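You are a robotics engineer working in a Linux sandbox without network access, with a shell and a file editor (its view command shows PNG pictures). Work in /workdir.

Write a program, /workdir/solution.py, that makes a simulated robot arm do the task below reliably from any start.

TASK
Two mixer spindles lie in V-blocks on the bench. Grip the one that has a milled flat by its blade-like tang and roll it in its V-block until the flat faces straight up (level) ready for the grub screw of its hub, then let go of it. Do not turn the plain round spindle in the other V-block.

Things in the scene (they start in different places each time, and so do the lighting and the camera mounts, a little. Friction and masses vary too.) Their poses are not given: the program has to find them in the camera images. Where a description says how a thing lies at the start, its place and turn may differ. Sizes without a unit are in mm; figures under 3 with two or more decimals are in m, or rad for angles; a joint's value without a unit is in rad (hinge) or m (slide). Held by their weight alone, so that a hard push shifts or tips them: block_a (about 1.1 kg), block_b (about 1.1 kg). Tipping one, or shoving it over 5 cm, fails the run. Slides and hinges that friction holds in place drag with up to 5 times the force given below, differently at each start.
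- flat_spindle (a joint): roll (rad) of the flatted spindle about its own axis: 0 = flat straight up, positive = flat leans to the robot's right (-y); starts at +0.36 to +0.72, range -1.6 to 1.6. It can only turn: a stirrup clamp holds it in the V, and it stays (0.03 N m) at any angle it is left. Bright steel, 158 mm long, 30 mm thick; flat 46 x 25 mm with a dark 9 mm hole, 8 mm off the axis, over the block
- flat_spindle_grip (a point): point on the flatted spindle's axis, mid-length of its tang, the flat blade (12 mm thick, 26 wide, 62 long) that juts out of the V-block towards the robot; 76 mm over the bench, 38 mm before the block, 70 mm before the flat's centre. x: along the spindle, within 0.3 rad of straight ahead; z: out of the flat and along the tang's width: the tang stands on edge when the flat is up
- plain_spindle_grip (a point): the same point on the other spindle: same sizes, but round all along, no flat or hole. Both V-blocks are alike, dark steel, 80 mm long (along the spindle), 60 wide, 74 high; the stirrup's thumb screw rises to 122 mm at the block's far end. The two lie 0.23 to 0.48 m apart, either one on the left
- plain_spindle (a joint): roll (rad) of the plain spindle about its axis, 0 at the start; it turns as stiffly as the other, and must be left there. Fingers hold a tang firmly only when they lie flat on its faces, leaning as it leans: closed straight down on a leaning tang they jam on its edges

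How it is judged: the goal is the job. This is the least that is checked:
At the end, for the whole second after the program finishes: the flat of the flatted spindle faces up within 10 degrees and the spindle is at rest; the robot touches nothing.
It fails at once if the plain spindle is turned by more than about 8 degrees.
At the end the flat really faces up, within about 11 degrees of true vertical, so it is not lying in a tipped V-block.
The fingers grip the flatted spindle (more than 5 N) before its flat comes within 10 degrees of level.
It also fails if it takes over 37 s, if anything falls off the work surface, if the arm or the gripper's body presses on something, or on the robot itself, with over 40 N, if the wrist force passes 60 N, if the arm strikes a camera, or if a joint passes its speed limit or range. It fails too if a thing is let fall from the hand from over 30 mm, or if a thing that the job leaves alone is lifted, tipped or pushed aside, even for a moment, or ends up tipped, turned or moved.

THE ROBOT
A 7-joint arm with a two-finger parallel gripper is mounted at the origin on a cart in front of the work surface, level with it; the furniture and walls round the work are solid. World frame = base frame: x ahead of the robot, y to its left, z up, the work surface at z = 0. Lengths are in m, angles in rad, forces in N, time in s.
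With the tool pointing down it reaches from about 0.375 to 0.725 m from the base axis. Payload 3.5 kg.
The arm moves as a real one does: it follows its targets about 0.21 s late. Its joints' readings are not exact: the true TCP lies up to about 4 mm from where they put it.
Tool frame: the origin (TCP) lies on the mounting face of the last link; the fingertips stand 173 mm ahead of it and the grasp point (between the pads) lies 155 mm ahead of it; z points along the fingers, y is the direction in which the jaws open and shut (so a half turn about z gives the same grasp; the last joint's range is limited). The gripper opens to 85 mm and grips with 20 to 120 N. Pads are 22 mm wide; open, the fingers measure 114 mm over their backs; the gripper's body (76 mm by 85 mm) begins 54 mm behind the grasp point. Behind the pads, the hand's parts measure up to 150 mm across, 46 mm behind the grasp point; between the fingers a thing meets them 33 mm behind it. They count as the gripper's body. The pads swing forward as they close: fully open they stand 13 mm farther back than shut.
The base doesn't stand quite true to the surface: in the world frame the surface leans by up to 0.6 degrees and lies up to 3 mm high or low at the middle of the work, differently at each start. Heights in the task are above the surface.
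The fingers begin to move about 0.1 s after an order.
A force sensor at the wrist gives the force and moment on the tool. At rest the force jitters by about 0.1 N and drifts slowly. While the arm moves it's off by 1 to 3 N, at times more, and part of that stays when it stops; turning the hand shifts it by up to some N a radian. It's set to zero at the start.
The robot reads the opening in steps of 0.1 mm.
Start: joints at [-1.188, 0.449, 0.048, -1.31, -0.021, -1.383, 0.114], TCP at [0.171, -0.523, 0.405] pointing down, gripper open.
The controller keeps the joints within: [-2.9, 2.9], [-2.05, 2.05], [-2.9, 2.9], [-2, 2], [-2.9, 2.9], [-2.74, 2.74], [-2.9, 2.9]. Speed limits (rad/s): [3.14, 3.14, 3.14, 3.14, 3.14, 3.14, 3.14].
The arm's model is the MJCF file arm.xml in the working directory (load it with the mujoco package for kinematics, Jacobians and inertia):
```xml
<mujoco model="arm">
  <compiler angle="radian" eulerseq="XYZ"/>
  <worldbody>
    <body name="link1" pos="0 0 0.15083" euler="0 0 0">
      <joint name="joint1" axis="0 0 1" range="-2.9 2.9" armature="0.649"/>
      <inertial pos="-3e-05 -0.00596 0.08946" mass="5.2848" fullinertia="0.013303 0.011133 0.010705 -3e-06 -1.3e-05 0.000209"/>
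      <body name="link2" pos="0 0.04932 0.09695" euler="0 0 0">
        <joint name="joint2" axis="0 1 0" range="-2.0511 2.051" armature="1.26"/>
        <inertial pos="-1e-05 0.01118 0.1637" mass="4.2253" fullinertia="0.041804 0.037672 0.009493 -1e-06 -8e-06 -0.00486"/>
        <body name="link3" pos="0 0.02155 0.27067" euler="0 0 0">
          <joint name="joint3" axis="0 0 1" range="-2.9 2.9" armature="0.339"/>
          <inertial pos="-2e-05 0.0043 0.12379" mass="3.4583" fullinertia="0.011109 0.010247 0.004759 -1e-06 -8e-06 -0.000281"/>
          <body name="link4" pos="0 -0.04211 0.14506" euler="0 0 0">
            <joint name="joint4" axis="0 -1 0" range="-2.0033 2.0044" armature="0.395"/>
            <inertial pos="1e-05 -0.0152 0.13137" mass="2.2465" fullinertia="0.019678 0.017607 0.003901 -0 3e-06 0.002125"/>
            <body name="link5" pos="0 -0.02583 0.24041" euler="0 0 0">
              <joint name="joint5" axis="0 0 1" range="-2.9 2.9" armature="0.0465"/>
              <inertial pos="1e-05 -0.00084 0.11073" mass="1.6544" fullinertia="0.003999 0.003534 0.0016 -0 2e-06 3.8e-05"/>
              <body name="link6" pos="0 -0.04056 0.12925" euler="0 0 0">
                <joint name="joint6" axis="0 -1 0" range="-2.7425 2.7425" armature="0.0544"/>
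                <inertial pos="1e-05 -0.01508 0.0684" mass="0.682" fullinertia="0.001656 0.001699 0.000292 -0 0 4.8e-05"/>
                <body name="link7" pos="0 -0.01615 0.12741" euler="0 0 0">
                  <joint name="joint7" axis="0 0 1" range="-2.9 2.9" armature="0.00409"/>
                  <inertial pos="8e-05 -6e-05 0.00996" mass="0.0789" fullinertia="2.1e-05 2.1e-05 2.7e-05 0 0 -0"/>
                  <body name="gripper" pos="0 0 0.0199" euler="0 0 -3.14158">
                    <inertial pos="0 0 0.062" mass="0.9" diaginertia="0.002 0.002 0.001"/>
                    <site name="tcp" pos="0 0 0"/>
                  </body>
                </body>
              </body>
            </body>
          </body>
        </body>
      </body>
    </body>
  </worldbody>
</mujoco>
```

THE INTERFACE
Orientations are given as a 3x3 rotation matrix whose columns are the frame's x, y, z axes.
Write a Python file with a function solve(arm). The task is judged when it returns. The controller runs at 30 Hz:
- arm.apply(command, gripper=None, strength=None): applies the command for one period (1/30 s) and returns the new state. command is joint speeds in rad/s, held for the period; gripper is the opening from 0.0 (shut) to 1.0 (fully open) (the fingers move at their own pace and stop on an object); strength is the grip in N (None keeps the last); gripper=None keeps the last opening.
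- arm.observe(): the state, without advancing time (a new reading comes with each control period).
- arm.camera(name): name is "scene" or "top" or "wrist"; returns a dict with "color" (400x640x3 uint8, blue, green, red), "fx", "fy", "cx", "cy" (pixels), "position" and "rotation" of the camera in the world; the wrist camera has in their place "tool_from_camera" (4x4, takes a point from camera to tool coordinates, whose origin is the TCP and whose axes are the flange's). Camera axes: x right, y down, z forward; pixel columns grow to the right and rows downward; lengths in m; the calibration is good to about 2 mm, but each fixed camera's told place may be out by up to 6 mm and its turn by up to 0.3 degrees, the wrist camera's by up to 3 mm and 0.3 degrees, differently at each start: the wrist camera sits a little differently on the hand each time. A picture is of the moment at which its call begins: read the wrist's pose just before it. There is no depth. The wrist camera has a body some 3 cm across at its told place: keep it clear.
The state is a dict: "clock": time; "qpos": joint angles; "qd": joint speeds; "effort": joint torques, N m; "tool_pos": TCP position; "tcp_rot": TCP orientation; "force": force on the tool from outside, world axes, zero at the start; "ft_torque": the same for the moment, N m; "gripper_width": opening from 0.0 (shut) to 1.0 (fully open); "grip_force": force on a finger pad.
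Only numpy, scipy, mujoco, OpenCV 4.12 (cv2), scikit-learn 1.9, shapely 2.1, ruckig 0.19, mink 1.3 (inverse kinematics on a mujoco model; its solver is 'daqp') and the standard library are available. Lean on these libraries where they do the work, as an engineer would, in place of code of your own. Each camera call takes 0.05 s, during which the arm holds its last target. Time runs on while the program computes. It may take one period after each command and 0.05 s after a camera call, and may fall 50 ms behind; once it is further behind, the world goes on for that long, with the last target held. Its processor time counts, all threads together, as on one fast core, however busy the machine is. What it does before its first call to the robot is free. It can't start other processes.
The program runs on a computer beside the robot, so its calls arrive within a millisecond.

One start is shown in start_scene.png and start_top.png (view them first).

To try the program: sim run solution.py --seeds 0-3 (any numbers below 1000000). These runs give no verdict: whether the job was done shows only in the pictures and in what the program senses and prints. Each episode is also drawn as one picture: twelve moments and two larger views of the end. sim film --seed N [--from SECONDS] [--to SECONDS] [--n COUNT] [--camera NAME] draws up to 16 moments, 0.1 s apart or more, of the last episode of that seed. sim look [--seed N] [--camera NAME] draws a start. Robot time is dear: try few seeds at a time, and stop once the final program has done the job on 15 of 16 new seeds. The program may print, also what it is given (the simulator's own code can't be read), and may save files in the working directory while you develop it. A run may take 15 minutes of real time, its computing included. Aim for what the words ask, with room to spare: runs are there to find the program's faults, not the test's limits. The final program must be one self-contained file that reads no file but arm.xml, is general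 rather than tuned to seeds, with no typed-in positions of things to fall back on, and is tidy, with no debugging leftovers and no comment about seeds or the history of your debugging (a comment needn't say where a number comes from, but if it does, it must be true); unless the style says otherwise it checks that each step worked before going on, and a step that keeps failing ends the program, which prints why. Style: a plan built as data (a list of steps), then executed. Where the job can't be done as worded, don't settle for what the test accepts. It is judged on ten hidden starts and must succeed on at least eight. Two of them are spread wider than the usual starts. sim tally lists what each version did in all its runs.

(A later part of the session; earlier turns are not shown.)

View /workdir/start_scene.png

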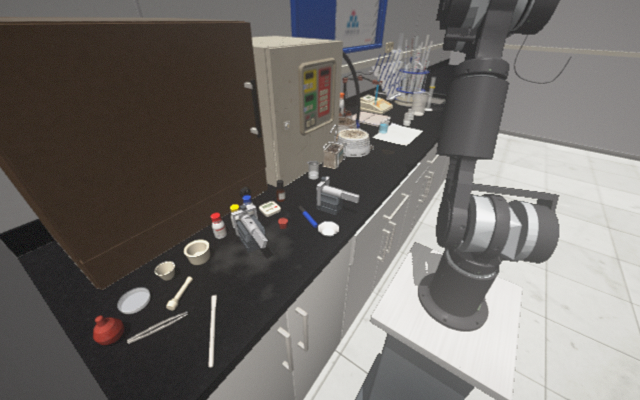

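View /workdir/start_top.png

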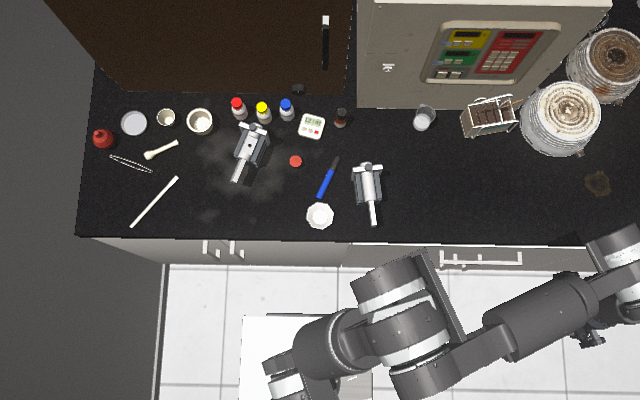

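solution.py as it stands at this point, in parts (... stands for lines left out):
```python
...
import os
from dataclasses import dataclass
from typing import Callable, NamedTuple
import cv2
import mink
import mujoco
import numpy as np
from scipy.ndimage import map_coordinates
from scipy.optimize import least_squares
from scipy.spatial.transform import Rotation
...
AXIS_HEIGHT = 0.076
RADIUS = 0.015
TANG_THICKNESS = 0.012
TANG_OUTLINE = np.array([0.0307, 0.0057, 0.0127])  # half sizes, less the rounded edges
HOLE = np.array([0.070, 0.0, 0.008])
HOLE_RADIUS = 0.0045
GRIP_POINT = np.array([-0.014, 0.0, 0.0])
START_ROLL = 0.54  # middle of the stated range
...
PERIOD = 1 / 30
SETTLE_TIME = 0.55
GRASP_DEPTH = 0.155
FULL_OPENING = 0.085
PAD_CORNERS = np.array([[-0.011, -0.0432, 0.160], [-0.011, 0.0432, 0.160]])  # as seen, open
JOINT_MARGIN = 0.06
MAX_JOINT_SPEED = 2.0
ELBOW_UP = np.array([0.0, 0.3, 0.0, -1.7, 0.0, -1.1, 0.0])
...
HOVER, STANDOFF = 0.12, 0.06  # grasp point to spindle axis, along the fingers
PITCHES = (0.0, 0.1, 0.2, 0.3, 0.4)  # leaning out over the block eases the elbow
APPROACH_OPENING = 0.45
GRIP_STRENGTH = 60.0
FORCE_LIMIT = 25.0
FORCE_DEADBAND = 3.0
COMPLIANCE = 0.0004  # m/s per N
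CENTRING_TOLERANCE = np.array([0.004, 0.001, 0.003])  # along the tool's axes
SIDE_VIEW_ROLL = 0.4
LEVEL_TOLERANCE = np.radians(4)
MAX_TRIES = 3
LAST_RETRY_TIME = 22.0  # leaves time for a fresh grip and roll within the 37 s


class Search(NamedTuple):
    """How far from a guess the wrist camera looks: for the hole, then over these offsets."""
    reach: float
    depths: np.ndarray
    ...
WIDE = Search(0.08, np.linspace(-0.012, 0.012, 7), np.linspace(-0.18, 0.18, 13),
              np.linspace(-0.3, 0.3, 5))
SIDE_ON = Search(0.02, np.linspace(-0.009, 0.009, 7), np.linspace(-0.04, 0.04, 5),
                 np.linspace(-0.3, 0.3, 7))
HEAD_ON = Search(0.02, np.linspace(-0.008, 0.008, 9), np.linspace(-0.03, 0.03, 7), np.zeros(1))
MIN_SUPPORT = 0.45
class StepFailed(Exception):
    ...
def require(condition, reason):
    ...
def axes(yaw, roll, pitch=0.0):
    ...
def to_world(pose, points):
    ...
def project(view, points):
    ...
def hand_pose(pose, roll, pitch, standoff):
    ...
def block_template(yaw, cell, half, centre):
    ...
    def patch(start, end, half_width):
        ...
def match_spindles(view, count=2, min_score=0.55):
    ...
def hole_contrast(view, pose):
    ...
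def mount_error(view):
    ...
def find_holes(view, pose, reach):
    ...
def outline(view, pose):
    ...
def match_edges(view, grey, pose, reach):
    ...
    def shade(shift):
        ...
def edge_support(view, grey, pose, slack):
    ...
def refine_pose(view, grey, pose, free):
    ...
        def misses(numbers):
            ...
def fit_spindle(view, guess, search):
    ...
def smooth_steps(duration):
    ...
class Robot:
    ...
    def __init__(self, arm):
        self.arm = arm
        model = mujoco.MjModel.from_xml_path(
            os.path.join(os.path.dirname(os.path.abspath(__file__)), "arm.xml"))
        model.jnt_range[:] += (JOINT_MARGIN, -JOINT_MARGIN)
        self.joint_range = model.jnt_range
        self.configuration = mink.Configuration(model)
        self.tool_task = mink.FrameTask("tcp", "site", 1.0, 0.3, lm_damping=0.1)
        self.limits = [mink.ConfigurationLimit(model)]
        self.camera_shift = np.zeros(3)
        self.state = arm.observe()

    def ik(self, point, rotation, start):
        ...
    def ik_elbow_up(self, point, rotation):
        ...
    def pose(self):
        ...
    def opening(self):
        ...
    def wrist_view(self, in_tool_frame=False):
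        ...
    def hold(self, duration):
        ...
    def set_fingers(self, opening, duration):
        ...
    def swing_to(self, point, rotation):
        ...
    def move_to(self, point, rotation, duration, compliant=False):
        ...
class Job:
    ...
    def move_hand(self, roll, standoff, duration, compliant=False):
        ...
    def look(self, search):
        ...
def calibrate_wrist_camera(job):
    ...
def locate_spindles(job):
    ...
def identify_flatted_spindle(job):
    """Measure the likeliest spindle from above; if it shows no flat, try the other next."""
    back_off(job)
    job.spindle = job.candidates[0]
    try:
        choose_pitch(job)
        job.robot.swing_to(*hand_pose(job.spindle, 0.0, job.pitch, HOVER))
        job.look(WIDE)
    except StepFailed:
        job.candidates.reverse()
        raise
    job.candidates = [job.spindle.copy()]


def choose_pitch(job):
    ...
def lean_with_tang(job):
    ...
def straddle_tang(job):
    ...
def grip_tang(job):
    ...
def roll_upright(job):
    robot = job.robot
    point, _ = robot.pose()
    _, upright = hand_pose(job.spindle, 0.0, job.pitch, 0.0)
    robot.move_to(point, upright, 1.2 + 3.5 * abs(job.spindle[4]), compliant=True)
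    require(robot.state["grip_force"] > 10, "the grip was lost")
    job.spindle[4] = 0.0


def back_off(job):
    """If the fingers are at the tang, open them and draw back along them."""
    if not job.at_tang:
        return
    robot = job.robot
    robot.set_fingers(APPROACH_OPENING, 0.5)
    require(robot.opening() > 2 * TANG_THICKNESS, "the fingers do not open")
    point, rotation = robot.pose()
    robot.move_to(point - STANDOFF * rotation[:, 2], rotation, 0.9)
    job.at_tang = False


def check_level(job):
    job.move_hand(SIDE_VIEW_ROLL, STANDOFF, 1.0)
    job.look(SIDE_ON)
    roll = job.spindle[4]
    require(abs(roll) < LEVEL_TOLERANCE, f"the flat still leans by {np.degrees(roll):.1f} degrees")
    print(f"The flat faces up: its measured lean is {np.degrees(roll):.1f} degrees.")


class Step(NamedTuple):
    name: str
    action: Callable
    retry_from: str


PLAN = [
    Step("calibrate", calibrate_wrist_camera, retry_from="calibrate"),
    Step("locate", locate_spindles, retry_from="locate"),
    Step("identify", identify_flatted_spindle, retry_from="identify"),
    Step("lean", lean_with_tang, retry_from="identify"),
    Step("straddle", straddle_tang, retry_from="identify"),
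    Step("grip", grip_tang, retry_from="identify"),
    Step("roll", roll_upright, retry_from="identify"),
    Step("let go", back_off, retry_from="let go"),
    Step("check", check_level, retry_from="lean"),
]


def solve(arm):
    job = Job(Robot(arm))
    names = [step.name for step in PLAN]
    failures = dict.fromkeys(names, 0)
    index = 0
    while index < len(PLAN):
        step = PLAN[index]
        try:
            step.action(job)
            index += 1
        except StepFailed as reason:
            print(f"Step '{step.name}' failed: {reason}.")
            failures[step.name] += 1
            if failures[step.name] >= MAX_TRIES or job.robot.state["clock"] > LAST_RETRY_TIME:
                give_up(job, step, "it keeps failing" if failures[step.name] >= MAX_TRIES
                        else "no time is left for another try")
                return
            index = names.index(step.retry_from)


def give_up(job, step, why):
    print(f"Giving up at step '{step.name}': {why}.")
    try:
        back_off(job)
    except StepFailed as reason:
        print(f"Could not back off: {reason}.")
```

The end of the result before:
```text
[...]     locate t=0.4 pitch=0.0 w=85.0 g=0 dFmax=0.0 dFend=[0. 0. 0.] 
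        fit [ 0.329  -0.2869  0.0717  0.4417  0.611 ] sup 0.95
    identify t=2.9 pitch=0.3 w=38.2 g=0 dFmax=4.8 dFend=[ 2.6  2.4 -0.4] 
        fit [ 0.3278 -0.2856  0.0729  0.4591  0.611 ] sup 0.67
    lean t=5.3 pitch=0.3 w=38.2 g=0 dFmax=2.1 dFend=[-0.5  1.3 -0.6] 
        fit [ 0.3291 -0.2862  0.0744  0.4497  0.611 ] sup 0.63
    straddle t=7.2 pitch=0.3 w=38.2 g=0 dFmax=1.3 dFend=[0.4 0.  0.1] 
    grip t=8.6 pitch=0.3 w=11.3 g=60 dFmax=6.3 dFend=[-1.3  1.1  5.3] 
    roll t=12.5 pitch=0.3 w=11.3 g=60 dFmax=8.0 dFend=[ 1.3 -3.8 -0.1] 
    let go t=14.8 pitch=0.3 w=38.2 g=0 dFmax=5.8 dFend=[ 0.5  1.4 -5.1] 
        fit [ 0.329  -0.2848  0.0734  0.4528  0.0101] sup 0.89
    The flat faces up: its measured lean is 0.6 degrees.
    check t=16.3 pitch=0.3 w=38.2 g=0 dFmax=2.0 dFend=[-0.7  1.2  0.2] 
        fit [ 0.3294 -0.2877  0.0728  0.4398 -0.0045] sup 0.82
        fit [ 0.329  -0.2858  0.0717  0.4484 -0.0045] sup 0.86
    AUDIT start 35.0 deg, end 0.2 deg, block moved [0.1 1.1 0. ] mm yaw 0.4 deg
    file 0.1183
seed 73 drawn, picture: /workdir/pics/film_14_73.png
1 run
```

```bash
cd /workdir; python3 - <<'E'
s=open('solution.py').read()
def rep(a,b):
    global s
    assert s.count(a)==1,a
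    s=s.replace(a,b)
def between(a,b,new):
    global s
    i=s.index(a); j=s.index(b,i) if b else len(s); s=s[:i]+new+s[j:]
rep("import os\n","")
between('        model = mujoco','        model.jnt_range[:]','        model = mujoco.MjModel.from_xml_path("arm.xml")\n')
between("LAST_RETRY_TIME","\n","TIME_LIMIT = 37.0")
rep("    job.spindle = job.candidates[0]\n","    if job.candidates:\n        job.spindle = job.candidates[0]\n")
rep("    job.candidates = [job.spindle.copy()]\n","    job.candidates.clear()\n")
between("    robot.move_to(point, upright","def back_off",'''    try:
        robot.move_to(point, upright, 1.2 + 3.5 * abs(job.spindle[4]), compliant=True)
    finally:
        jaw_axis = robot.pose()[1][:, 1]
        job.spindle[4] = -np.arcsin(jaw_axis[2])  # the tang leans as the jaws do
    require(robot.state["grip_force"] > 10, "the grip was lost")


''')
between("class Step(Named",None,'''class Step(NamedTuple):
    name: str
    action: Callable
    seconds: float  # allowance, for judging whether a retry still fits in the time
    retry_from: str


PLAN = [
    Step("calibrate", calibrate_wrist_camera, 0.5, retry_from="calibrate"),
    Step("locate", locate_spindles, 0.5, retry_from="locate"),
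    Step("identify", identify_flatted_spindle, 4.5, retry_from="identify"),
    Step("lean", lean_with_tang, 2.5, retry_from="identify"),
    Step("straddle", straddle_tang, 3.0, retry_from="identify"),
    Step("grip", grip_tang, 1.5, retry_from="identify"),
    Step("roll", roll_upright, 4.5, retry_from="identify"),
    Step("let go", back_off, 2.5, retry_from="let go"),
    Step("check", check_level, 2.0, retry_from="lean"),
]


def give_up(job, step, why):
    print(f"Giving up at step '{step.name}': {why}.")
    try:
        back_off(job)
    except StepFailed as reason:
        print(f"Could not back off: {reason}.")


def solve(arm):
    job = Job(Robot(arm))
    names = [step.name for step in PLAN]
    failures = dict.fromkeys(names, 0)
    index = 0
    while index < len(PLAN):
        step = PLAN[index]
        try:
            step.action(job)
            index += 1
        except StepFailed as reason:
            print(f"Step '{step.name}' failed: {reason}.")
            failures[step.name] += 1
            index = names.index(step.retry_from)
            if failures[step.name] >= MAX_TRIES:
                return give_up(job, step, "it keeps failing")
            if arm.observe()["clock"] + sum(s.seconds for s in PLAN[index:]) > TIME_LIMIT:
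                return give_up(job, step, "no time is left for another try")
''')
open('solution.py','w').write(s)
E
cat solution.py; sim run solution.py --seeds 1000-1007
```

```text
"""Roll the flatted mixer spindle in its V-block until its flat faces up.

The top camera finds both spindles. The wrist camera tells them apart by the hole
and measures the flatted one by fitting its outline. The hand leans as the tang
leans, grips it, turns about the spindle's axis until upright and lets go.
The steps are listed in PLAN and run by solve().
"""
from dataclasses import dataclass
from typing import Callable, NamedTuple

import cv2
import mink
import mujoco
import numpy as np
from scipy.ndimage import map_coordinates
from scipy.optimize import least_squares
from scipy.spatial.transform import Rotation

# The spindle in its own frame: origin mid-tang, x along the axis, z out of the flat.
AXIS_HEIGHT = 0.076
RADIUS = 0.015
TANG_THICKNESS = 0.012
TANG_OUTLINE = np.array([0.0307, 0.0057, 0.0127])  # half sizes, less the rounded edges
HOLE = np.array([0.070, 0.0, 0.008])
HOLE_RADIUS = 0.0045
GRIP_POINT = np.array([-0.014, 0.0, 0.0])
START_ROLL = 0.54  # middle of the stated range

# The robot.
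PERIOD = 1 / 30
SETTLE_TIME = 0.55
GRASP_DEPTH = 0.155
FULL_OPENING = 0.085
PAD_CORNERS = np.array([[-0.011, -0.0432, 0.160], [-0.011, 0.0432, 0.160]])  # as seen, open
JOINT_MARGIN = 0.06
MAX_JOINT_SPEED = 2.0
ELBOW_UP = np.array([0.0, 0.3, 0.0, -1.7, 0.0, -1.1, 0.0])

# The job.
HOVER, STANDOFF = 0.12, 0.06  # grasp point to spindle axis, along the fingers
PITCHES = (0.0, 0.1, 0.2, 0.3, 0.4)  # leaning out over the block eases the elbow
APPROACH_OPENING = 0.45
GRIP_STRENGTH = 60.0
FORCE_LIMIT = 25.0
FORCE_DEADBAND = 3.0
COMPLIANCE = 0.0004  # m/s per N
CENTRING_TOLERANCE = np.array([0.004, 0.001, 0.003])  # along the tool's axes
SIDE_VIEW_ROLL = 0.4
LEVEL_TOLERANCE = np.radians(4)
MAX_TRIES = 3
TIME_LIMIT = 37.0


class Search(NamedTuple):
    """How far from a guess the wrist camera looks: for the hole, then over these offsets."""
    reach: float
    depths: np.ndarray
    yaws: np.ndarray
    rolls: np.ndarray


# The roll shows well only from the side, so the head-on search leaves it as it is.
WIDE = Search(0.08, np.linspace(-0.012, 0.012, 7), np.linspace(-0.18, 0.18, 13),
              np.linspace(-0.3, 0.3, 5))
SIDE_ON = Search(0.02, np.linspace(-0.009, 0.009, 7), np.linspace(-0.04, 0.04, 5),
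                 np.linspace(-0.3, 0.3, 7))
HEAD_ON = Search(0.02, np.linspace(-0.008, 0.008, 9), np.linspace(-0.03, 0.03, 7), np.zeros(1))
MIN_SUPPORT = 0.45


class StepFailed(Exception):
    """A step's check did not pass."""


def require(condition, reason):
    if not condition:
        raise StepFailed(reason)


# ---------------------------------------------------------------- geometry
# A spindle pose is the array (x, y, z, yaw, roll).

def axes(yaw, roll, pitch=0.0):
    return Rotation.from_euler("ZXY", [yaw, roll, pitch]).as_matrix()


def to_world(pose, points):
    return pose[:3] + points @ axes(*pose[3:]).T


def project(view, points):
    local = (points - view["position"]) @ view["rotation"]
    return local[..., :2] / local[..., 2:] * (view["fx"], view["fy"]) + (view["cx"], view["cy"])


def hand_pose(pose, roll, pitch, standoff):
    """Grasp point and tool axes for a hand leaning by roll, standoff short of the tang."""
    rotation = axes(pose[3], roll, pitch) @ np.diag([1.0, -1.0, -1.0])
    return to_world(pose, GRIP_POINT) - standoff * rotation[:, 2], rotation


# ---------------------------------------------------------------- top camera

def block_template(yaw, cell, half, centre):
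    """Plan view of a spindle in its block, and the mask of the cells to compare."""
    grid = np.arange(-half, half + 1) * cell
    x, y = np.meshgrid(grid, grid, indexing="ij")
    along = x * np.cos(yaw) + y * np.sin(yaw) + centre
    across = np.abs(y * np.cos(yaw) - x * np.sin(yaw))

    def patch(start, end, half_width):
        return (along > start) & (along < end) & (across < half_width)

    shade = np.zeros(x.shape, np.float32)
    shade[patch(0.038, 0.118, 0.032)] = 0.45  # block
    shade[patch(0.031, 0.127, 0.014)] = 1.0  # shaft
    shade[patch(-0.031, 0.032, 0.009)] = 1.0  # tang
    shade[patch(0.113, 0.125, 0.036)] = 0.9  # stirrup
    mask = patch(-0.040, 0.040, 0.020) | patch(0.020, 0.135, 0.044)
    return cv2.GaussianBlur(shade, (0, 0), 0.8), mask.astype(np.float32)


def match_spindles(view, count=2, min_score=0.55):
    """Rough poses of the things that look most like a spindle, best first."""
    cell, half, centre, apart = 0.0025, 44, 0.045, 30
    xs, ys = np.arange(0.20, 0.85, cell), np.arange(-0.58, 0.58, cell)
    yaws = np.arange(-1.12, 1.13, 0.08)
    plane = np.stack(np.meshgrid(xs, ys, [AXIS_HEIGHT + 0.009], indexing="ij"), -1)[:, :, 0]
    pixels = project(view, plane).astype(np.float32)
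    shade = np.sqrt(view["color"].min(2).astype(np.float32))  # softens shadows
    plan = cv2.remap(shade, pixels, None, cv2.INTER_LINEAR)
    templates = [block_template(yaw, cell, half, centre) for yaw in yaws]
    scores = np.array([cv2.matchTemplate(plan, template, cv2.TM_CCOEFF_NORMED, mask=mask)
                       for template, mask in templates])
    scores[~np.isfinite(scores)] = 0
    poses = []
    while len(poses) < count and scores.max() > min_score:
        k, i, j = np.unravel_index(scores.argmax(), scores.shape)
        middle = np.array([xs[i + half], ys[j + half], AXIS_HEIGHT])
        poses.append(np.r_[middle - centre * axes(yaws[k], 0)[:, 0], yaws[k], START_ROLL])
        scores[:, max(i - apart, 0):i + apart, max(j - apart, 0):j + apart] = 0
    return poses


def hole_contrast(view, pose):
    """How much darker than all its neighbours the darkest spot near the hole's place is."""
    grey = cv2.cvtColor(view["color"], cv2.COLOR_BGR2GRAY).astype(np.float32) + 1
    around = np.min([np.roll(grey, shift, (0, 1))
                     for shift in ((3, 0), (-3, 0), (0, 2), (0, -2))], 0)
    u, v = np.round(project(view, to_world(pose, HOLE))).astype(int)
    return (around / grey)[v - 8:v + 8, u - 6:u + 7].max()


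# ---------------------------------------------------------------- wrist camera

def mount_error(view):
    """Shift of the camera on the hand, from where it sees the open pads (tool frame)."""
    grey = cv2.GaussianBlur(view["color"].mean(2), (0, 0), 0.8)
    expected = project(view, PAD_CORNERS)
    seen = []
    for (u, v), inward in zip(np.round(expected).astype(int), (1, -1)):
        columns = u + inward * np.arange(-12, 13)
        rise = np.gradient(grey[v - 18:v + 4, columns], axis=1)
        require(np.median(rise.max(1)) > 10, "a finger pad does not stand out in the picture")
        weights = np.maximum(rise - 0.5 * rise.max(1, keepdims=True), 0) + 1e-9
        edges = weights @ columns / weights.sum(1)
        seen.append(inward * np.percentile(inward * edges, 80))
    sideways_and_ahead = view["rotation"][:, [0, 2]]
    fit = least_squares(
        lambda shift: project(view, PAD_CORNERS - sideways_and_ahead @ shift)[:, 0] - seen,
        np.zeros(2))
    require(np.linalg.norm(fit.x) < 0.008, "the finger pads are not where they should be seen")
    return sideways_and_ahead @ fit.x


def find_holes(view, pose, reach):
    """Pixels of the dark round spots within reach of the hole's expected place, nearest first."""
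    centre = to_world(pose, HOLE)
    scale = view["fx"] / ((centre - view["position"]) @ view["rotation"][:, 2])
    radius = HOLE_RADIUS * scale
    grey = cv2.cvtColor(view["color"], cv2.COLOR_BGR2GRAY)
    kernel = cv2.getStructuringElement(cv2.MORPH_ELLIPSE, (2 * int(1.5 * radius) + 1,) * 2)
    dark = grey < 0.6 * cv2.morphologyEx(grey, cv2.MORPH_CLOSE, kernel)
    _, _, stats, spots = cv2.connectedComponentsWithStats(dark.astype(np.uint8), connectivity=4)
    width, height, area = stats[:, 2:].T
    miss = np.linalg.norm(spots - project(view, centre), axis=1)
    fits = ((miss < reach * scale) & (area > 0.3 * np.pi * radius ** 2)
            & (np.maximum(width, height) < 3 * radius) & (area > 0.6 * width * height))
    return spots[fits][miss[fits].argsort()]


def outline(view, pose):
    """Points and tangents (spindle frame) on the edges of tang, shaft and hole in this view."""
    eye = ((view["position"] - pose[:3]) @ axes(*pose[3:]))[1:]
    length, thick, wide = TANG_OUTLINE
    lines = [([-length, -0.004, wide], [-length, 0.004, wide], 12)]
    corners = np.array([[thick, wide], [thick, -wide], [-thick, -wide], [-thick, wide]])
    bearings = np.arctan2(corners[:, 0] - eye[0], eye[1] - corners[:, 1])
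    for corner in corners[[bearings.argmin(), bearings.argmax()]]:
        lines.append(([-0.027, *corner], [0.020, *corner], 20))
    spread = np.arccos(RADIUS / np.linalg.norm(eye))
    for angle in np.arctan2(*eye) + np.array([-spread, spread]):
        limb = RADIUS * np.array([np.sin(angle), np.cos(angle)])
        lines.append(([0.033, *limb], [0.045, *limb], 6))
        if limb[1] < HOLE[2]:  # not milled away by the flat
            lines.append(([0.049, *limb], [0.088, *limb], 14))
    points = [np.linspace(start, end, n) for start, end, n in lines]
    tangents = [np.tile(np.subtract(end, start), (n, 1)) for start, end, n in lines]
    turn = np.linspace(0, 2 * np.pi, 16, endpoint=False)
    rim = HOLE_RADIUS * np.c_[np.cos(turn), np.sin(turn), np.zeros_like(turn)]
    return np.vstack(points + [HOLE + rim]), np.vstack(tangents + [np.cross([0, 0, 1], rim)])


def match_edges(view, grey, pose, reach):
    """For each outline point, the strongest edge within reach pixels across the outline."""
    points, tangents = outline(view, pose)
    pixels = project(view, to_world(pose, points))
    along = project(view, to_world(pose, points + 0.01 * tangents)) - pixels
    normals = along[:, ::-1] * (-1, 1) / np.linalg.norm(along, axis=1, keepdims=True)
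    offsets = np.arange(-reach, reach + 0.01, 0.1)

    def shade(shift):
        at = pixels[:, None] + (offsets + shift)[:, None] * normals[:, None]
        return map_coordinates(grey, [at[..., 1], at[..., 0]], order=1, mode="nearest")

    steps = np.abs(shade(0.7) - shade(-0.7))
    best = steps.argmax(1)
    strength = np.where((best > 0) & (best < len(offsets) - 1), steps.max(1), 0)
    return points, pixels + offsets[best, None] * normals, normals, strength


def edge_support(view, grey, pose, slack):
    """Share of the outline that has a clear edge within about slack pixels."""
    points, edges, _, strength = match_edges(view, grey, pose, 2 * slack)
    miss = np.linalg.norm(edges - project(view, to_world(pose, points)), axis=1)
    return np.mean(np.minimum(strength / 15, 1) * np.exp(-0.5 * (miss / slack) ** 2))


def refine_pose(view, grey, pose, free):
    """Pull the outline on to the nearest edges, changing the first `free` numbers of the pose."""
    for reach in (2.5, 1.5):
        points, edges, normals, strength = match_edges(view, grey, pose, reach)

        def misses(numbers):
            pixels = project(view, to_world(np.r_[numbers, pose[free:]], points))
            return ((pixels - edges) * normals).sum(1) * (strength > 6)

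        fit = least_squares(misses, pose[:free], loss="soft_l1", f_scale=0.4,
                            x_scale=[1, 1, 1, 20, 100][:free], max_nfev=6)
        pose = np.r_[fit.x, pose[free:]]
    return pose


def fit_spindle(view, guess, search):
    """Pose of the flatted spindle in one picture, searched for round the guess."""
    grey = cv2.GaussianBlur(view["color"].mean(2, dtype=np.float32), (0, 0), 0.7)
    hole_height = to_world(guess, HOLE)[2]
    turns = [guess[3:] + (yaw, roll) for yaw in search.yaws for roll in search.rolls]
    free = 5 if len(search.rolls) > 1 else 4
    spots = find_holes(view, guess, search.reach)[:3]
    require(len(spots), "no hole is seen in this spindle")
    for spot in spots:
        ray = view["rotation"] @ np.r_[
            (spot - (view["cx"], view["cy"])) / (view["fx"], view["fy"]), 1]
        depth = (hole_height - view["position"][2]) / ray[2]
        poses = []
        for farther in search.depths:
            hole = view["position"] + ray * (depth + farther)
            starts = [np.r_[hole - axes(*turn) @ HOLE, turn] for turn in turns]
            start = max(starts, key=lambda pose: edge_support(view, grey, pose, 1.2))
            poses.append(refine_pose(view, grey, start, free))
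        support = [edge_support(view, grey, pose, 0.7) for pose in poses]
        pose = poses[np.argmax(support)]
        if max(support) > MIN_SUPPORT and abs(pose[2] - AXIS_HEIGHT) < 0.02:
            return pose
    raise StepFailed("the outline does not fit the spindle")


# ---------------------------------------------------------------- the arm

def smooth_steps(duration):
    """Minimum-jerk progress up to 1, one value per control period."""
    s = np.linspace(0, 1, int(duration / PERIOD) + 1)[1:]
    return s ** 3 * (10 - 15 * s + 6 * s ** 2)


class Robot:
    """Motions and sensing. Poses are of the grasp point; motions start and end at rest."""

    def __init__(self, arm):
        self.arm = arm
        model = mujoco.MjModel.from_xml_path("arm.xml")
        model.jnt_range[:] += (JOINT_MARGIN, -JOINT_MARGIN)
        self.joint_range = model.jnt_range
        self.configuration = mink.Configuration(model)
        self.tool_task = mink.FrameTask("tcp", "site", 1.0, 0.3, lm_damping=0.1)
        self.limits = [mink.ConfigurationLimit(model)]
        self.camera_shift = np.zeros(3)
        self.state = arm.observe()

    def ik(self, point, rotation, start):
        """Joint angles near start that give this pose, or None if it is out of reach."""
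        self.configuration.update(np.clip(start, *self.joint_range.T))
        self.tool_task.set_target(mink.SE3.from_rotation_and_translation(
            mink.SO3.from_matrix(rotation), point - GRASP_DEPTH * rotation[:, 2]))
        for _ in range(40):
            self.configuration.integrate_inplace(mink.solve_ik(
                self.configuration, [self.tool_task], 1.0, "daqp", 1e-4, limits=self.limits), 1.0)
            if np.linalg.norm(self.tool_task.compute_error(self.configuration)) < 2e-5:
                return self.configuration.q.copy()
        return None

    def ik_elbow_up(self, point, rotation):
        return self.ik(point, rotation, np.r_[np.arctan2(point[1], point[0]), ELBOW_UP[1:]])

    def pose(self):
        rotation = self.state["tcp_rot"]
        return self.state["tool_pos"] + GRASP_DEPTH * rotation[:, 2], rotation

    def opening(self):
        return self.state["gripper_width"] * FULL_OPENING

    def wrist_view(self, in_tool_frame=False):
        self.state = self.arm.observe()
        view = self.arm.camera("wrist")
        mount = view["tool_from_camera"]
        position, rotation = mount[:3, 3] + self.camera_shift, mount[:3, :3]
        if not in_tool_frame:
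            position = self.state["tool_pos"] + self.state["tcp_rot"] @ position
            rotation = self.state["tcp_rot"] @ rotation
        return dict(view, position=position, rotation=rotation)

    def hold(self, duration):
        for _ in range(round(duration / PERIOD)):
            self.state = self.arm.apply(np.zeros(7))

    def set_fingers(self, opening, duration):
        for width in np.linspace(self.state["gripper_width"], opening, round(duration / PERIOD)):
            self.state = self.arm.apply(np.zeros(7), float(width), GRIP_STRENGTH)
        self.hold(0.35)

    def swing_to(self, point, rotation):
        """Joint-space motion, for travel above everything on the bench."""
        goal = self.ik_elbow_up(point, rotation)
        require(goal is not None, "the place is out of reach")
        travel = goal - self.state["qpos"]
        for step in np.diff(smooth_steps(0.8 + 0.9 * np.abs(travel).max()), prepend=0):
            self.state = self.arm.apply(travel * step / PERIOD, APPROACH_OPENING)
        self.hold(SETTLE_TIME)

    def move_to(self, point, rotation, duration, compliant=False):
        """Straight motion that stops at a hard contact; if compliant it gives way to force."""
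        start, start_rotation = self.pose()
        turn = Rotation.from_matrix(rotation @ start_rotation.T).as_rotvec()
        joints, unloaded, give = self.state["qpos"], self.state["force"], np.zeros(3)
        try:
            for s in smooth_steps(duration):
                force = self.state["force"] - unloaded
                require(np.linalg.norm(force) < FORCE_LIMIT, "the hand meets too much force")
                if compliant:
                    give += COMPLIANCE * PERIOD * (
                        force - np.clip(force, -FORCE_DEADBAND, FORCE_DEADBAND))
                goal = self.ik(start + s * (point - start) + give,
                               Rotation.from_rotvec(s * turn).as_matrix() @ start_rotation, joints)
                require(goal is not None, "the path leaves the arm's reach")
                speeds = (goal - joints) / PERIOD
                speeds /= max(1.0, np.abs(speeds).max() / MAX_JOINT_SPEED)
                self.state = self.arm.apply(speeds)
                joints = joints + speeds * PERIOD
        finally:
            self.hold(SETTLE_TIME)


# ---------------------------------------------------------------- the steps

@dataclass
class Job:
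    """What the steps know and hand on to each other."""
    robot: Robot
    candidates: list = None
    spindle: np.ndarray = None
    pitch: float = 0.0
    at_tang: bool = False

    def move_hand(self, roll, standoff, duration, compliant=False):
        self.robot.move_to(*hand_pose(self.spindle, roll, self.pitch, standoff),
                           duration, compliant)

    def look(self, search):
        self.spindle = fit_spindle(self.robot.wrist_view(), self.spindle, search)


def calibrate_wrist_camera(job):
    job.robot.set_fingers(1.0, PERIOD)
    job.robot.camera_shift += mount_error(job.robot.wrist_view(in_tool_frame=True))


def locate_spindles(job):
    view = job.robot.arm.camera("top")
    poses = match_spindles(view)
    require(poses, "the top camera shows no spindle")
    job.candidates = sorted(poses, key=lambda pose: -hole_contrast(view, pose))


def identify_flatted_spindle(job):
    """Measure the likeliest spindle from above; if it shows no flat, try the other next."""
    back_off(job)
    if job.candidates:
        job.spindle = job.candidates[0]
    try:
        choose_pitch(job)
        job.robot.swing_to(*hand_pose(job.spindle, 0.0, job.pitch, HOVER))
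        job.look(WIDE)
    except StepFailed:
        job.candidates.reverse()
        raise
    job.candidates.clear()


def choose_pitch(job):
    """The least pitch that keeps the elbow off its limit, else the greatest within reach."""
    lean = job.spindle[4]
    reachable = []
    for pitch in PITCHES:
        solutions = [job.robot.ik_elbow_up(*hand_pose(job.spindle, roll, pitch, standoff))
                     for roll in (0.0, lean / 2, lean) for standoff in (-0.01, STANDOFF)]
        if all(joints is not None for joints in solutions):
            reachable.append(pitch)
            if min(joints[3] for joints in solutions) > job.robot.joint_range[3, 0] + 0.02:
                break
    require(reachable, "the spindle is out of reach")
    job.pitch = reachable[-1]


def lean_with_tang(job):
    choose_pitch(job)
    job.move_hand(job.spindle[4], STANDOFF, 1.5)
    job.look(HEAD_ON)


def straddle_tang(job):
    """Bring the open fingers round the tang and centre them on it by eye."""
    job.at_tang = True
    for duration in (1.2, 0.4, 0.4, 0.4):
        job.move_hand(job.spindle[4], 0.0, duration)
        job.look(HEAD_ON)
        point, rotation = job.robot.pose()
        miss = (to_world(job.spindle, GRIP_POINT) - point) @ rotation
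        if np.all(np.abs(miss) < CENTRING_TOLERANCE):
            return
    raise StepFailed("the fingers do not come to be centred on the tang")


def grip_tang(job):
    robot = job.robot
    robot.set_fingers(0.0, 1.0)
    require(robot.state["grip_force"] > 10, "the fingers hold nothing")
    require(abs(robot.opening() - TANG_THICKNESS) < 0.002,
            f"the fingers are {robot.opening() * 1000:.1f} mm apart, not flat on the tang")


def roll_upright(job):
    robot = job.robot
    point, _ = robot.pose()
    _, upright = hand_pose(job.spindle, 0.0, job.pitch, 0.0)
    try:
        robot.move_to(point, upright, 1.2 + 3.5 * abs(job.spindle[4]), compliant=True)
    finally:
        jaw_axis = robot.pose()[1][:, 1]
        job.spindle[4] = -np.arcsin(jaw_axis[2])  # the tang leans as the jaws do
    require(robot.state["grip_force"] > 10, "the grip was lost")


def back_off(job):
    """If the fingers are at the tang, open them and draw back along them."""
    if not job.at_tang:
        return
    robot = job.robot
    robot.set_fingers(APPROACH_OPENING, 0.5)
    require(robot.opening() > 2 * TANG_THICKNESS, "the fingers do not open")
    point, rotation = robot.pose()
    robot.move_to(point - STANDOFF * rotation[:, 2], rotation, 0.9)
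    job.at_tang = False


def check_level(job):
    job.move_hand(SIDE_VIEW_ROLL, STANDOFF, 1.0)
    job.look(SIDE_ON)
    roll = job.spindle[4]
    require(abs(roll) < LEVEL_TOLERANCE, f"the flat still leans by {np.degrees(roll):.1f} degrees")
    print(f"The flat faces up: its measured lean is {np.degrees(roll):.1f} degrees.")


class Step(NamedTuple):
    name: str
    action: Callable
    seconds: float  # allowance, for judging whether a retry still fits in the time
    retry_from: str


PLAN = [
    Step("calibrate", calibrate_wrist_camera, 0.5, retry_from="calibrate"),
    Step("locate", locate_spindles, 0.5, retry_from="locate"),
    Step("identify", identify_flatted_spindle, 4.5, retry_from="identify"),
    Step("lean", lean_with_tang, 2.5, retry_from="identify"),
    Step("straddle", straddle_tang, 3.0, retry_from="identify"),
    Step("grip", grip_tang, 1.5, retry_from="identify"),
    Step("roll", roll_upright, 4.5, retry_from="identify"),
    Step("let go", back_off, 2.5, retry_from="let go"),
    Step("check", check_level, 2.0, retry_from="lean"),
]


def give_up(job, step, why):
    print(f"Giving up at step '{step.name}': {why}.")
    try:
        back_off(job)
    except StepFailed as reason:
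        print(f"Could not back off: {reason}.")


def solve(arm):
    job = Job(Robot(arm))
    names = [step.name for step in PLAN]
    failures = dict.fromkeys(names, 0)
    index = 0
    while index < len(PLAN):
        step = PLAN[index]
        try:
            step.action(job)
            index += 1
        except StepFailed as reason:
            print(f"Step '{step.name}' failed: {reason}.")
            failures[step.name] += 1
            index = names.index(step.retry_from)
            if failures[step.name] >= MAX_TRIES:
                return give_up(job, step, "it keeps failing")
            if arm.observe()["clock"] + sum(s.seconds for s in PLAN[index:]) > TIME_LIMIT:
                return give_up(job, step, "no time is left for another try")
seed 1000: ran (18.05 s, 1.05 s of it while the program computed)
  peaks (forces smoothed over 0.04 s; joint_speed as a share of its limit): {'wrist_N': 13.87, 'joint_speed': 0.43}
  printed:
    The flat faces up: its measured lean is -0.9 degrees.
seed 1001: ran (17.71 s, 0.94 s of it while the program computed)
  peaks (forces smoothed over 0.04 s; joint_speed as a share of its limit): {'wrist_N': 11.8, 'joint_speed': 0.42}
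  printed:
    The flat faces up: its measured lean is -1.0 degrees.
seed 1002: ran (17.92 s, 0.98 s of it while the program computed)
  peaks (forces smoothed over 0.04 s; joint_speed as a share of its limit): {'wrist_N': 12.38, 'joint_speed': 0.42}
  printed:
    The flat faces up: its measured lean is -1.0 degrees.
seed 1003: ran (18.57 s, 1.03 s of it while the program computed)
  peaks (forces smoothed over 0.04 s; joint_speed as a share of its limit): {'wrist_N': 10.16, 'joint_speed': 0.43}
  printed:
    The flat faces up: its measured lean is -1.0 degrees.
seed 1004: ran (18.5 s, 0.9 s of it while the program computed)
  peaks (forces smoothed over 0.04 s; joint_speed as a share of its limit): {'wrist_N': 13.92, 'joint_speed': 0.42}
  printed:
    The flat faces up: its measured lean is -1.0 degrees.
seed 1005: ran (18.55 s, 1.07 s of it while the program computed)
  peaks (forces smoothed over 0.04 s; joint_speed as a share of its limit): {'wrist_N': 6.86, 'joint_speed': 0.34}
  printed:
    The flat faces up: its measured lean is -1.0 degrees.
seed 1006: ran (18.35 s, 1.03 s of it while the program computed)
  peaks (forces smoothed over 0.04 s; joint_speed as a share of its limit): {'wrist_N': 4.77, 'joint_speed': 0.26}
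  printed:
    The flat faces up: its measured lean is -0.4 degrees.
seed 1007: ran (17.13 s, 0.97 s of it while the program computed)
  peaks (forces smoothed over 0.04 s; joint_speed as a share of its limit): {'wrist_N': 13.23, 'joint_speed': 0.36}
  printed:
    The flat faces up: its measured lean is 0.5 degrees.
seed 1000 drawn, picture: /workdir/pics/film_22_1000.png
seed 1001 drawn, picture: /workdir/pics/film_22_1001.png
seed 1002 drawn, picture: /workdir/pics/film_22_1002.png
seed 1003 drawn, picture: /workdir/pics/film_22_1003.png
seed 1004 drawn, picture: /workdir/pics/film_22_1004.png
seed 1005 drawn, picture: /workdir/pics/film_22_1005.png
seed 1006 drawn, picture: /workdir/pics/film_22_1006.png
seed 1007 drawn, picture: /workdir/pics/film_22_1007.png
8 run
```

View /workdir/pics/film_22_1004.png

```bash
cd /workdir; sim film --seed 1000 --from 7.5 --to 16 --n 12 --camera wrist
```

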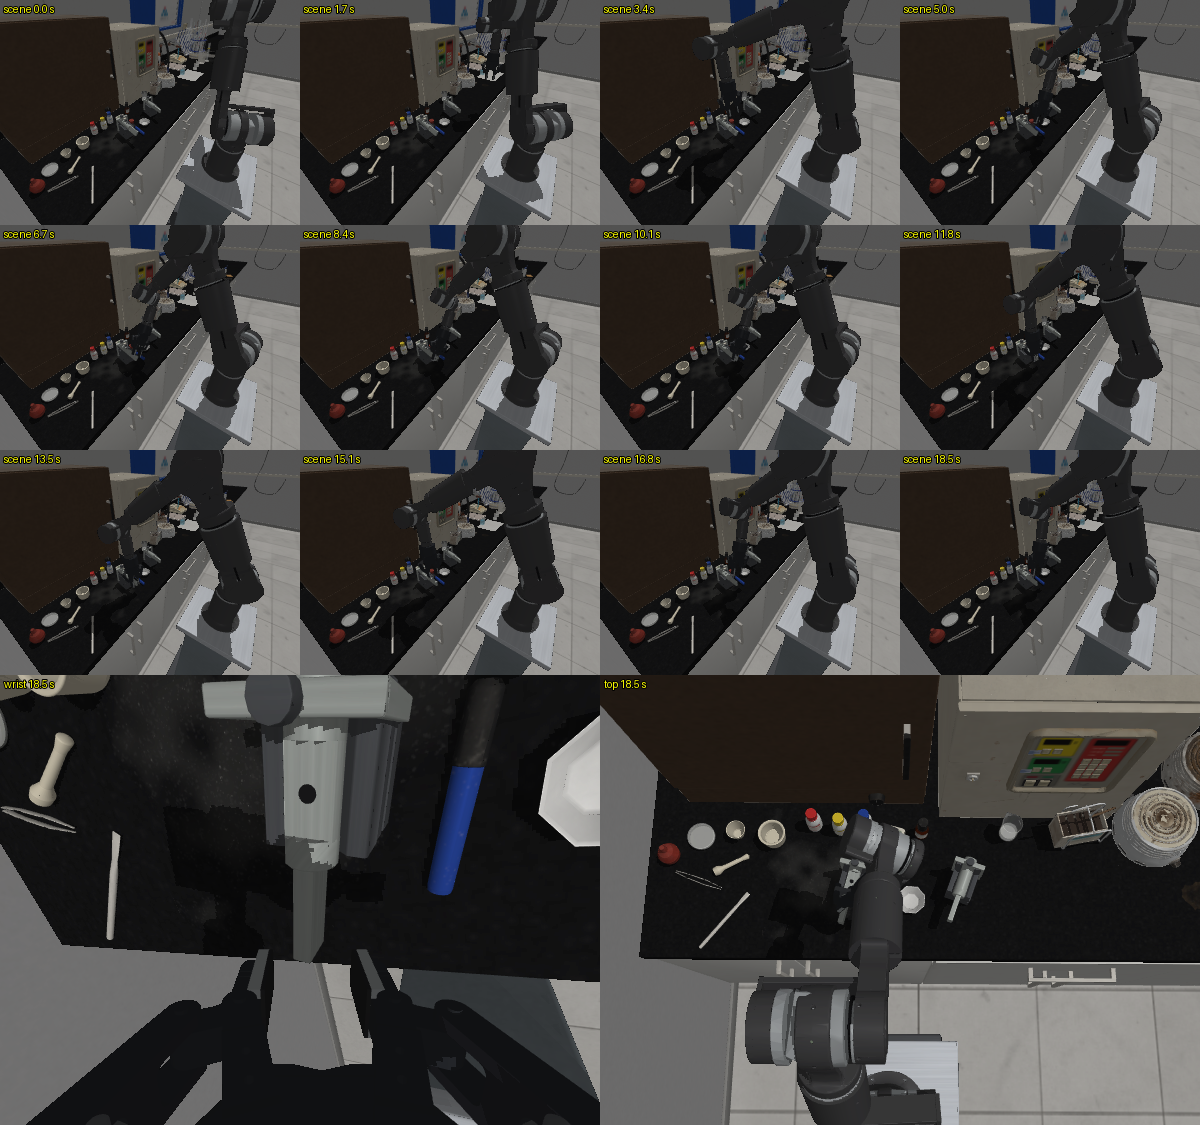

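```text
picture: /workdir/pics/part_0_1000.png
```

View /workdir/pics/part_0_1000.png

```bash
cd /workdir; sim run solution.py --seeds 1008-1015 | grep -v drawn; python3 -c "
import cv2,glob,numpy as np
f=sorted(glob.glob('pics/film_*_10[01][0-9].png'),key=lambda s:s[-8:]); print(len(f))
im=[cv2.imread(x)[675:] for x in f]; im=[np.hstack([i[:330,190:430],i[100:430,720:1080]]) for i in im]
cv2.imwrite('m.png',np.vstack([np.hstack(im[i:i+3]+[0*im[0]]*(3-len(im[i:i+3]))) for i in range(0,16,3)]))"; sim tally
```

View /workdir/m.png

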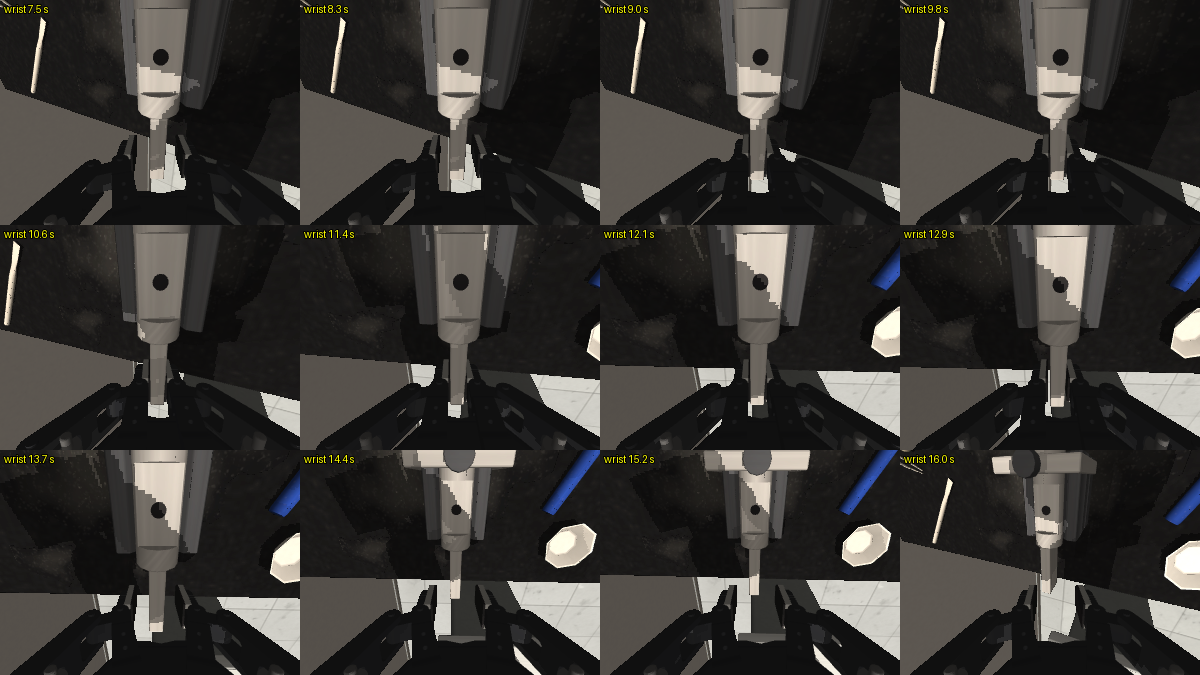

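```text
seed 1008: ran (17.5 s, 0.97 s of it while the program computed)
  peaks (forces smoothed over 0.04 s; joint_speed as a share of its limit): {'wrist_N': 12.74, 'joint_speed': 0.35}
  printed:
    The flat faces up: its measured lean is -0.7 degrees.
seed 1009: ran (17.72 s, 0.98 s of it while the program computed)
  peaks (forces smoothed over 0.04 s; joint_speed as a share of its limit): {'wrist_N': 4.69, 'joint_speed': 0.3}
  printed:
    The flat faces up: its measured lean is -1.1 degrees.
seed 1010: ran (18.98 s, 1.07 s of it while the program computed)
  peaks (forces smoothed over 0.04 s; joint_speed as a share of its limit): {'wrist_N': 6.09, 'joint_speed': 0.3}
  printed:
    The flat faces up: its measured lean is -1.1 degrees.
seed 1011: ran (17.48 s, 0.98 s of it while the program computed)
  peaks (forces smoothed over 0.04 s; joint_speed as a share of its limit): {'wrist_N': 10.47, 'joint_speed': 0.31}
  printed:
    The flat faces up: its measured lean is -0.7 degrees.
seed 1012: ran (18.49 s, 0.92 s of it while the program computed)
  peaks (forces smoothed over 0.04 s; joint_speed as a share of its limit): {'wrist_N': 11.63, 'joint_speed': 0.44}
  printed:
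    The flat faces up: its measured lean is -0.8 degrees.
seed 1013: ran (19.5 s, 1.08 s of it while the program computed)
  peaks (forces smoothed over 0.04 s; joint_speed as a share of its limit): {'wrist_N': 6.1, 'joint_speed': 0.45}
  printed:
    The flat faces up: its measured lean is -0.2 degrees.
seed 1014: ran (17.75 s, 1.05 s of it while the program computed)
  peaks (forces smoothed over 0.04 s; joint_speed as a share of its limit): {'wrist_N': 13.51, 'joint_speed': 0.33}
  printed:
    The flat faces up: its measured lean is -0.8 degrees.
seed 1015: ran (18.28 s, 1.03 s of it while the program computed)
  peaks (forces smoothed over 0.04 s; joint_speed as a share of its limit): {'wrist_N': 3.7, 'joint_speed': 0.29}
  printed:
    The flat faces up: its measured lean is -0.6 degrees.
8 run
16
version 1, probe.py: 1 runs, on seeds 0; peak wrist force 0 N, highest fall 0 mm, largest shift of a thing to be left alone 0 mm
version 2, probe.py: 2 runs, on seeds 4-5; peak wrist force 2 N, highest fall 0 mm, largest shift of a thing to be left alone 0 mm
version 3, dev.py: 3 runs, on seeds 0,4,47; peak wrist force 13 N, highest fall 0 mm, largest shift of a thing to be left alone 0 mm
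version 4, dev.py: 4 runs, on seeds 4,28,60,94; peak wrist force 8 N, highest fall 0 mm, largest shift of a thing to be left alone 0 mm
version 5, dev.py: 4 runs, on seeds 13,60,73,94; peak wrist force 10 N, highest fall 0 mm, largest shift of a thing to be left alone 0 mm
version 6, solution.py as it stands: 16 runs, on seeds 1000-1015; peak wrist force 14 N, highest fall 0 mm, largest shift of a thing to be left alone 0 mm
```

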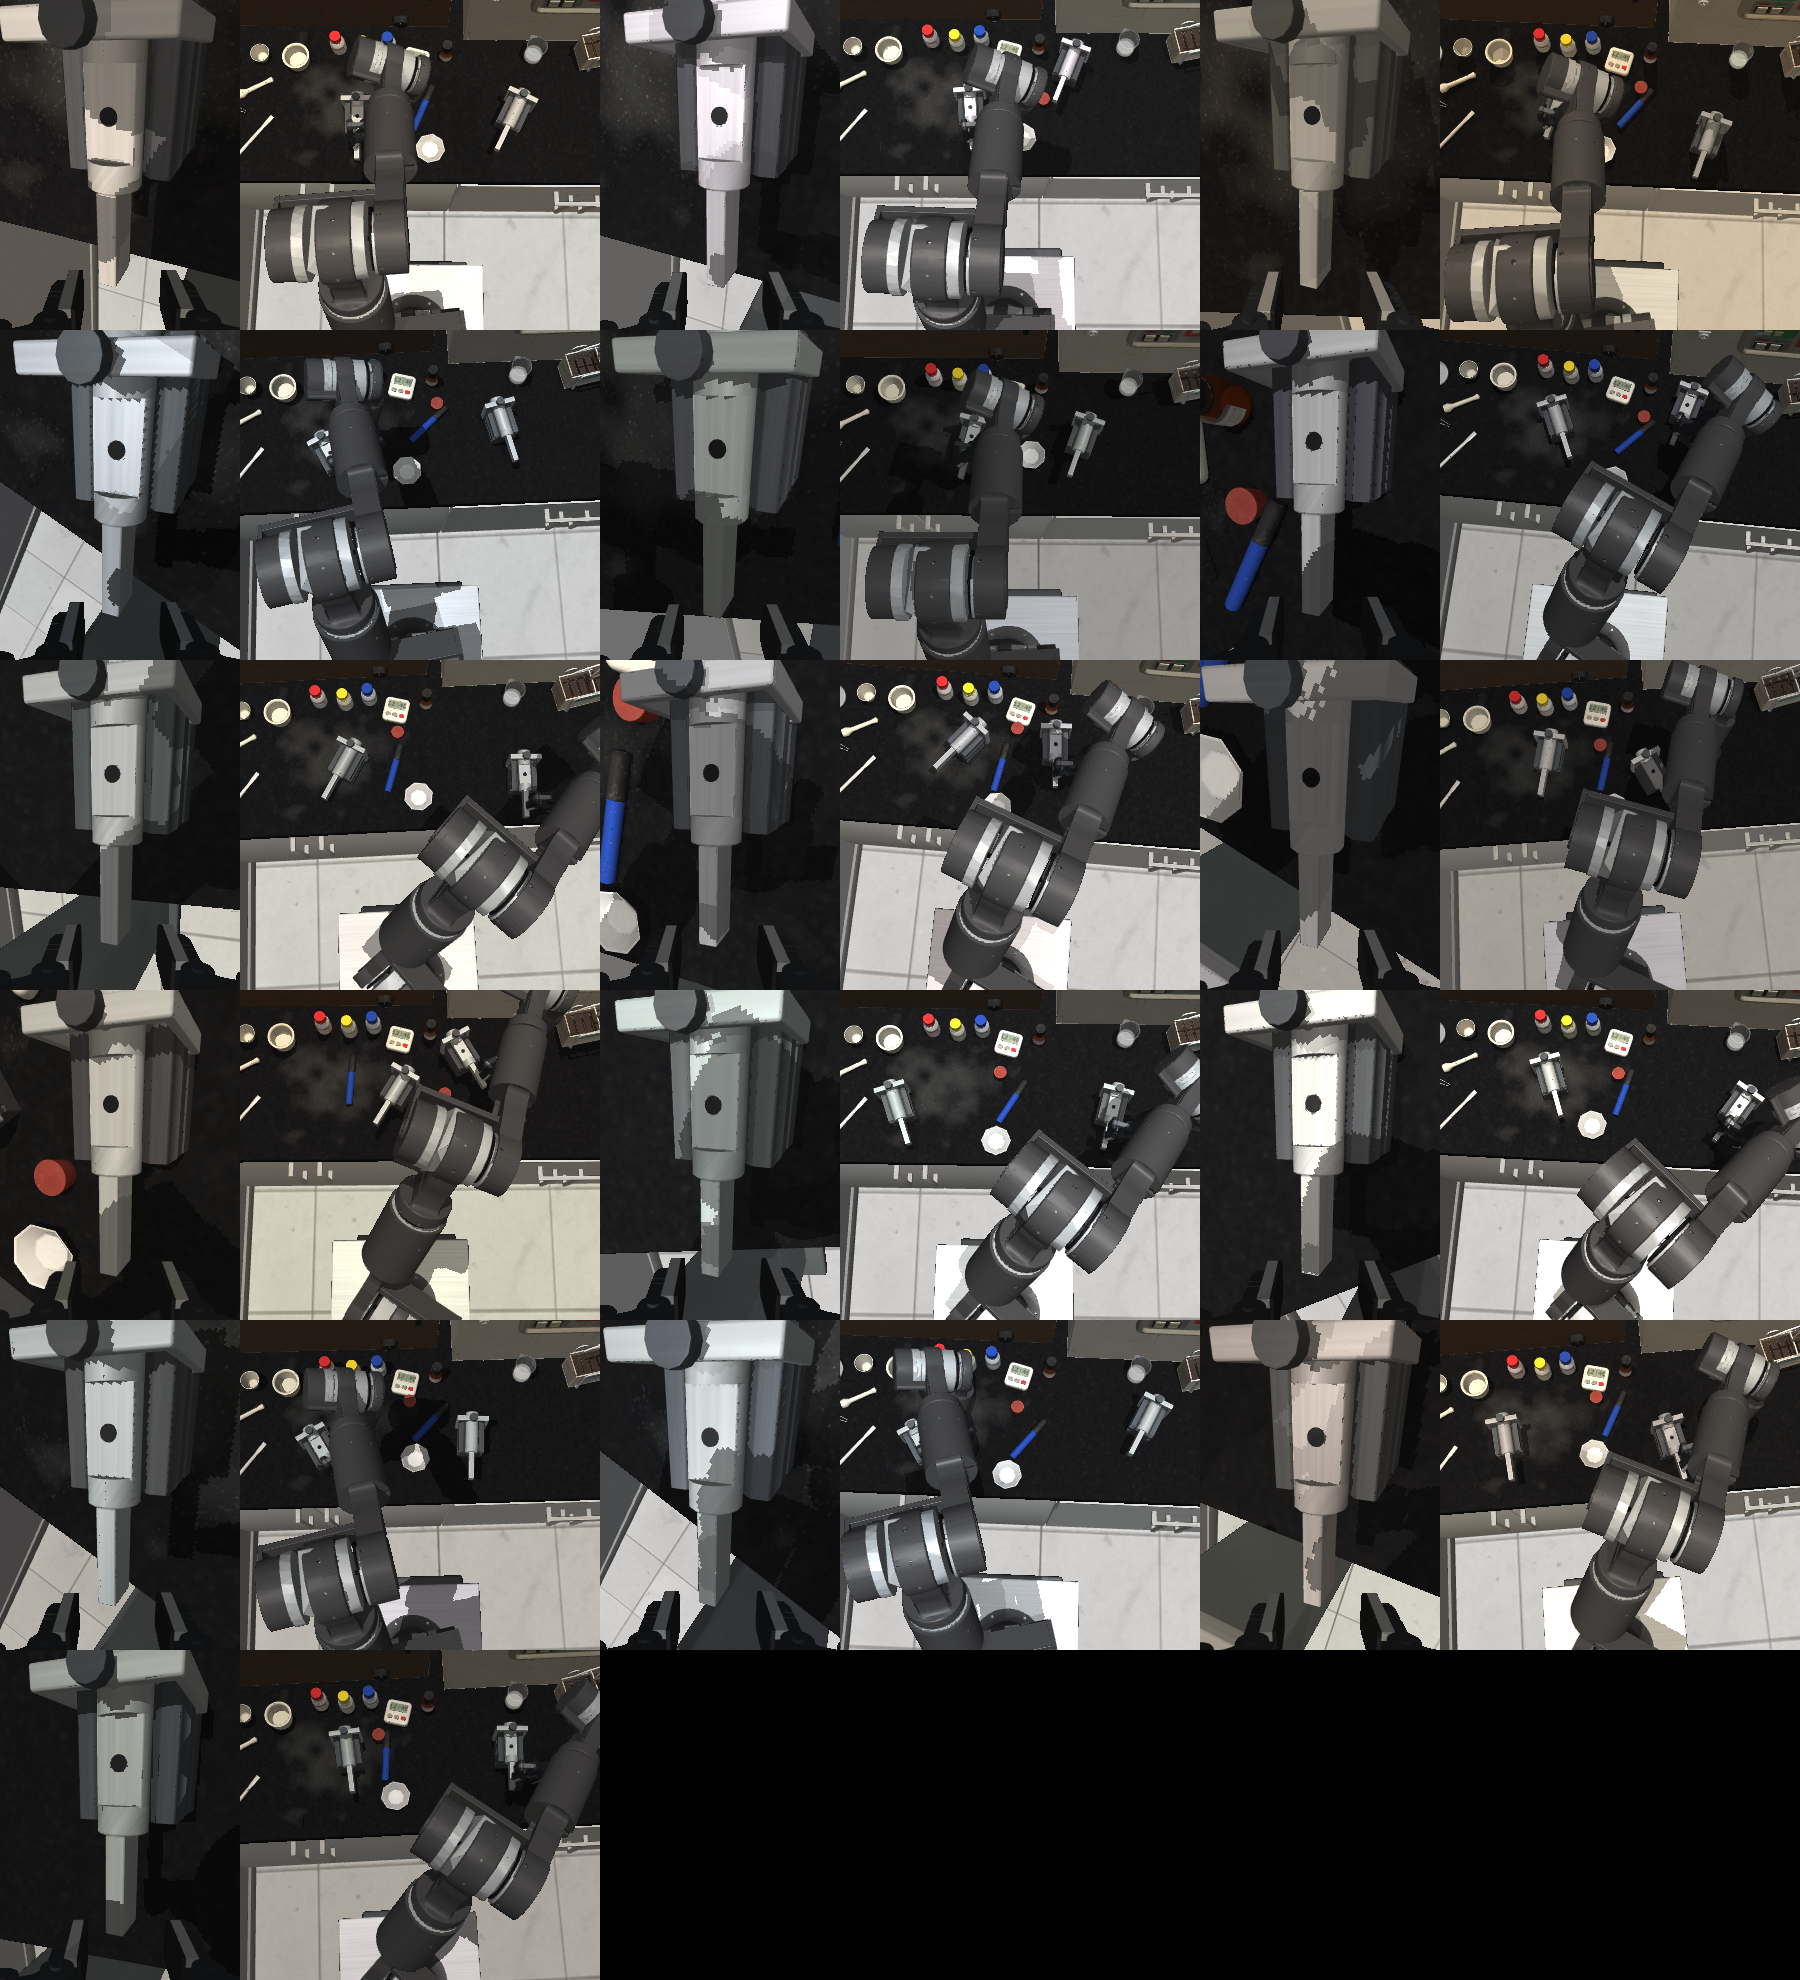

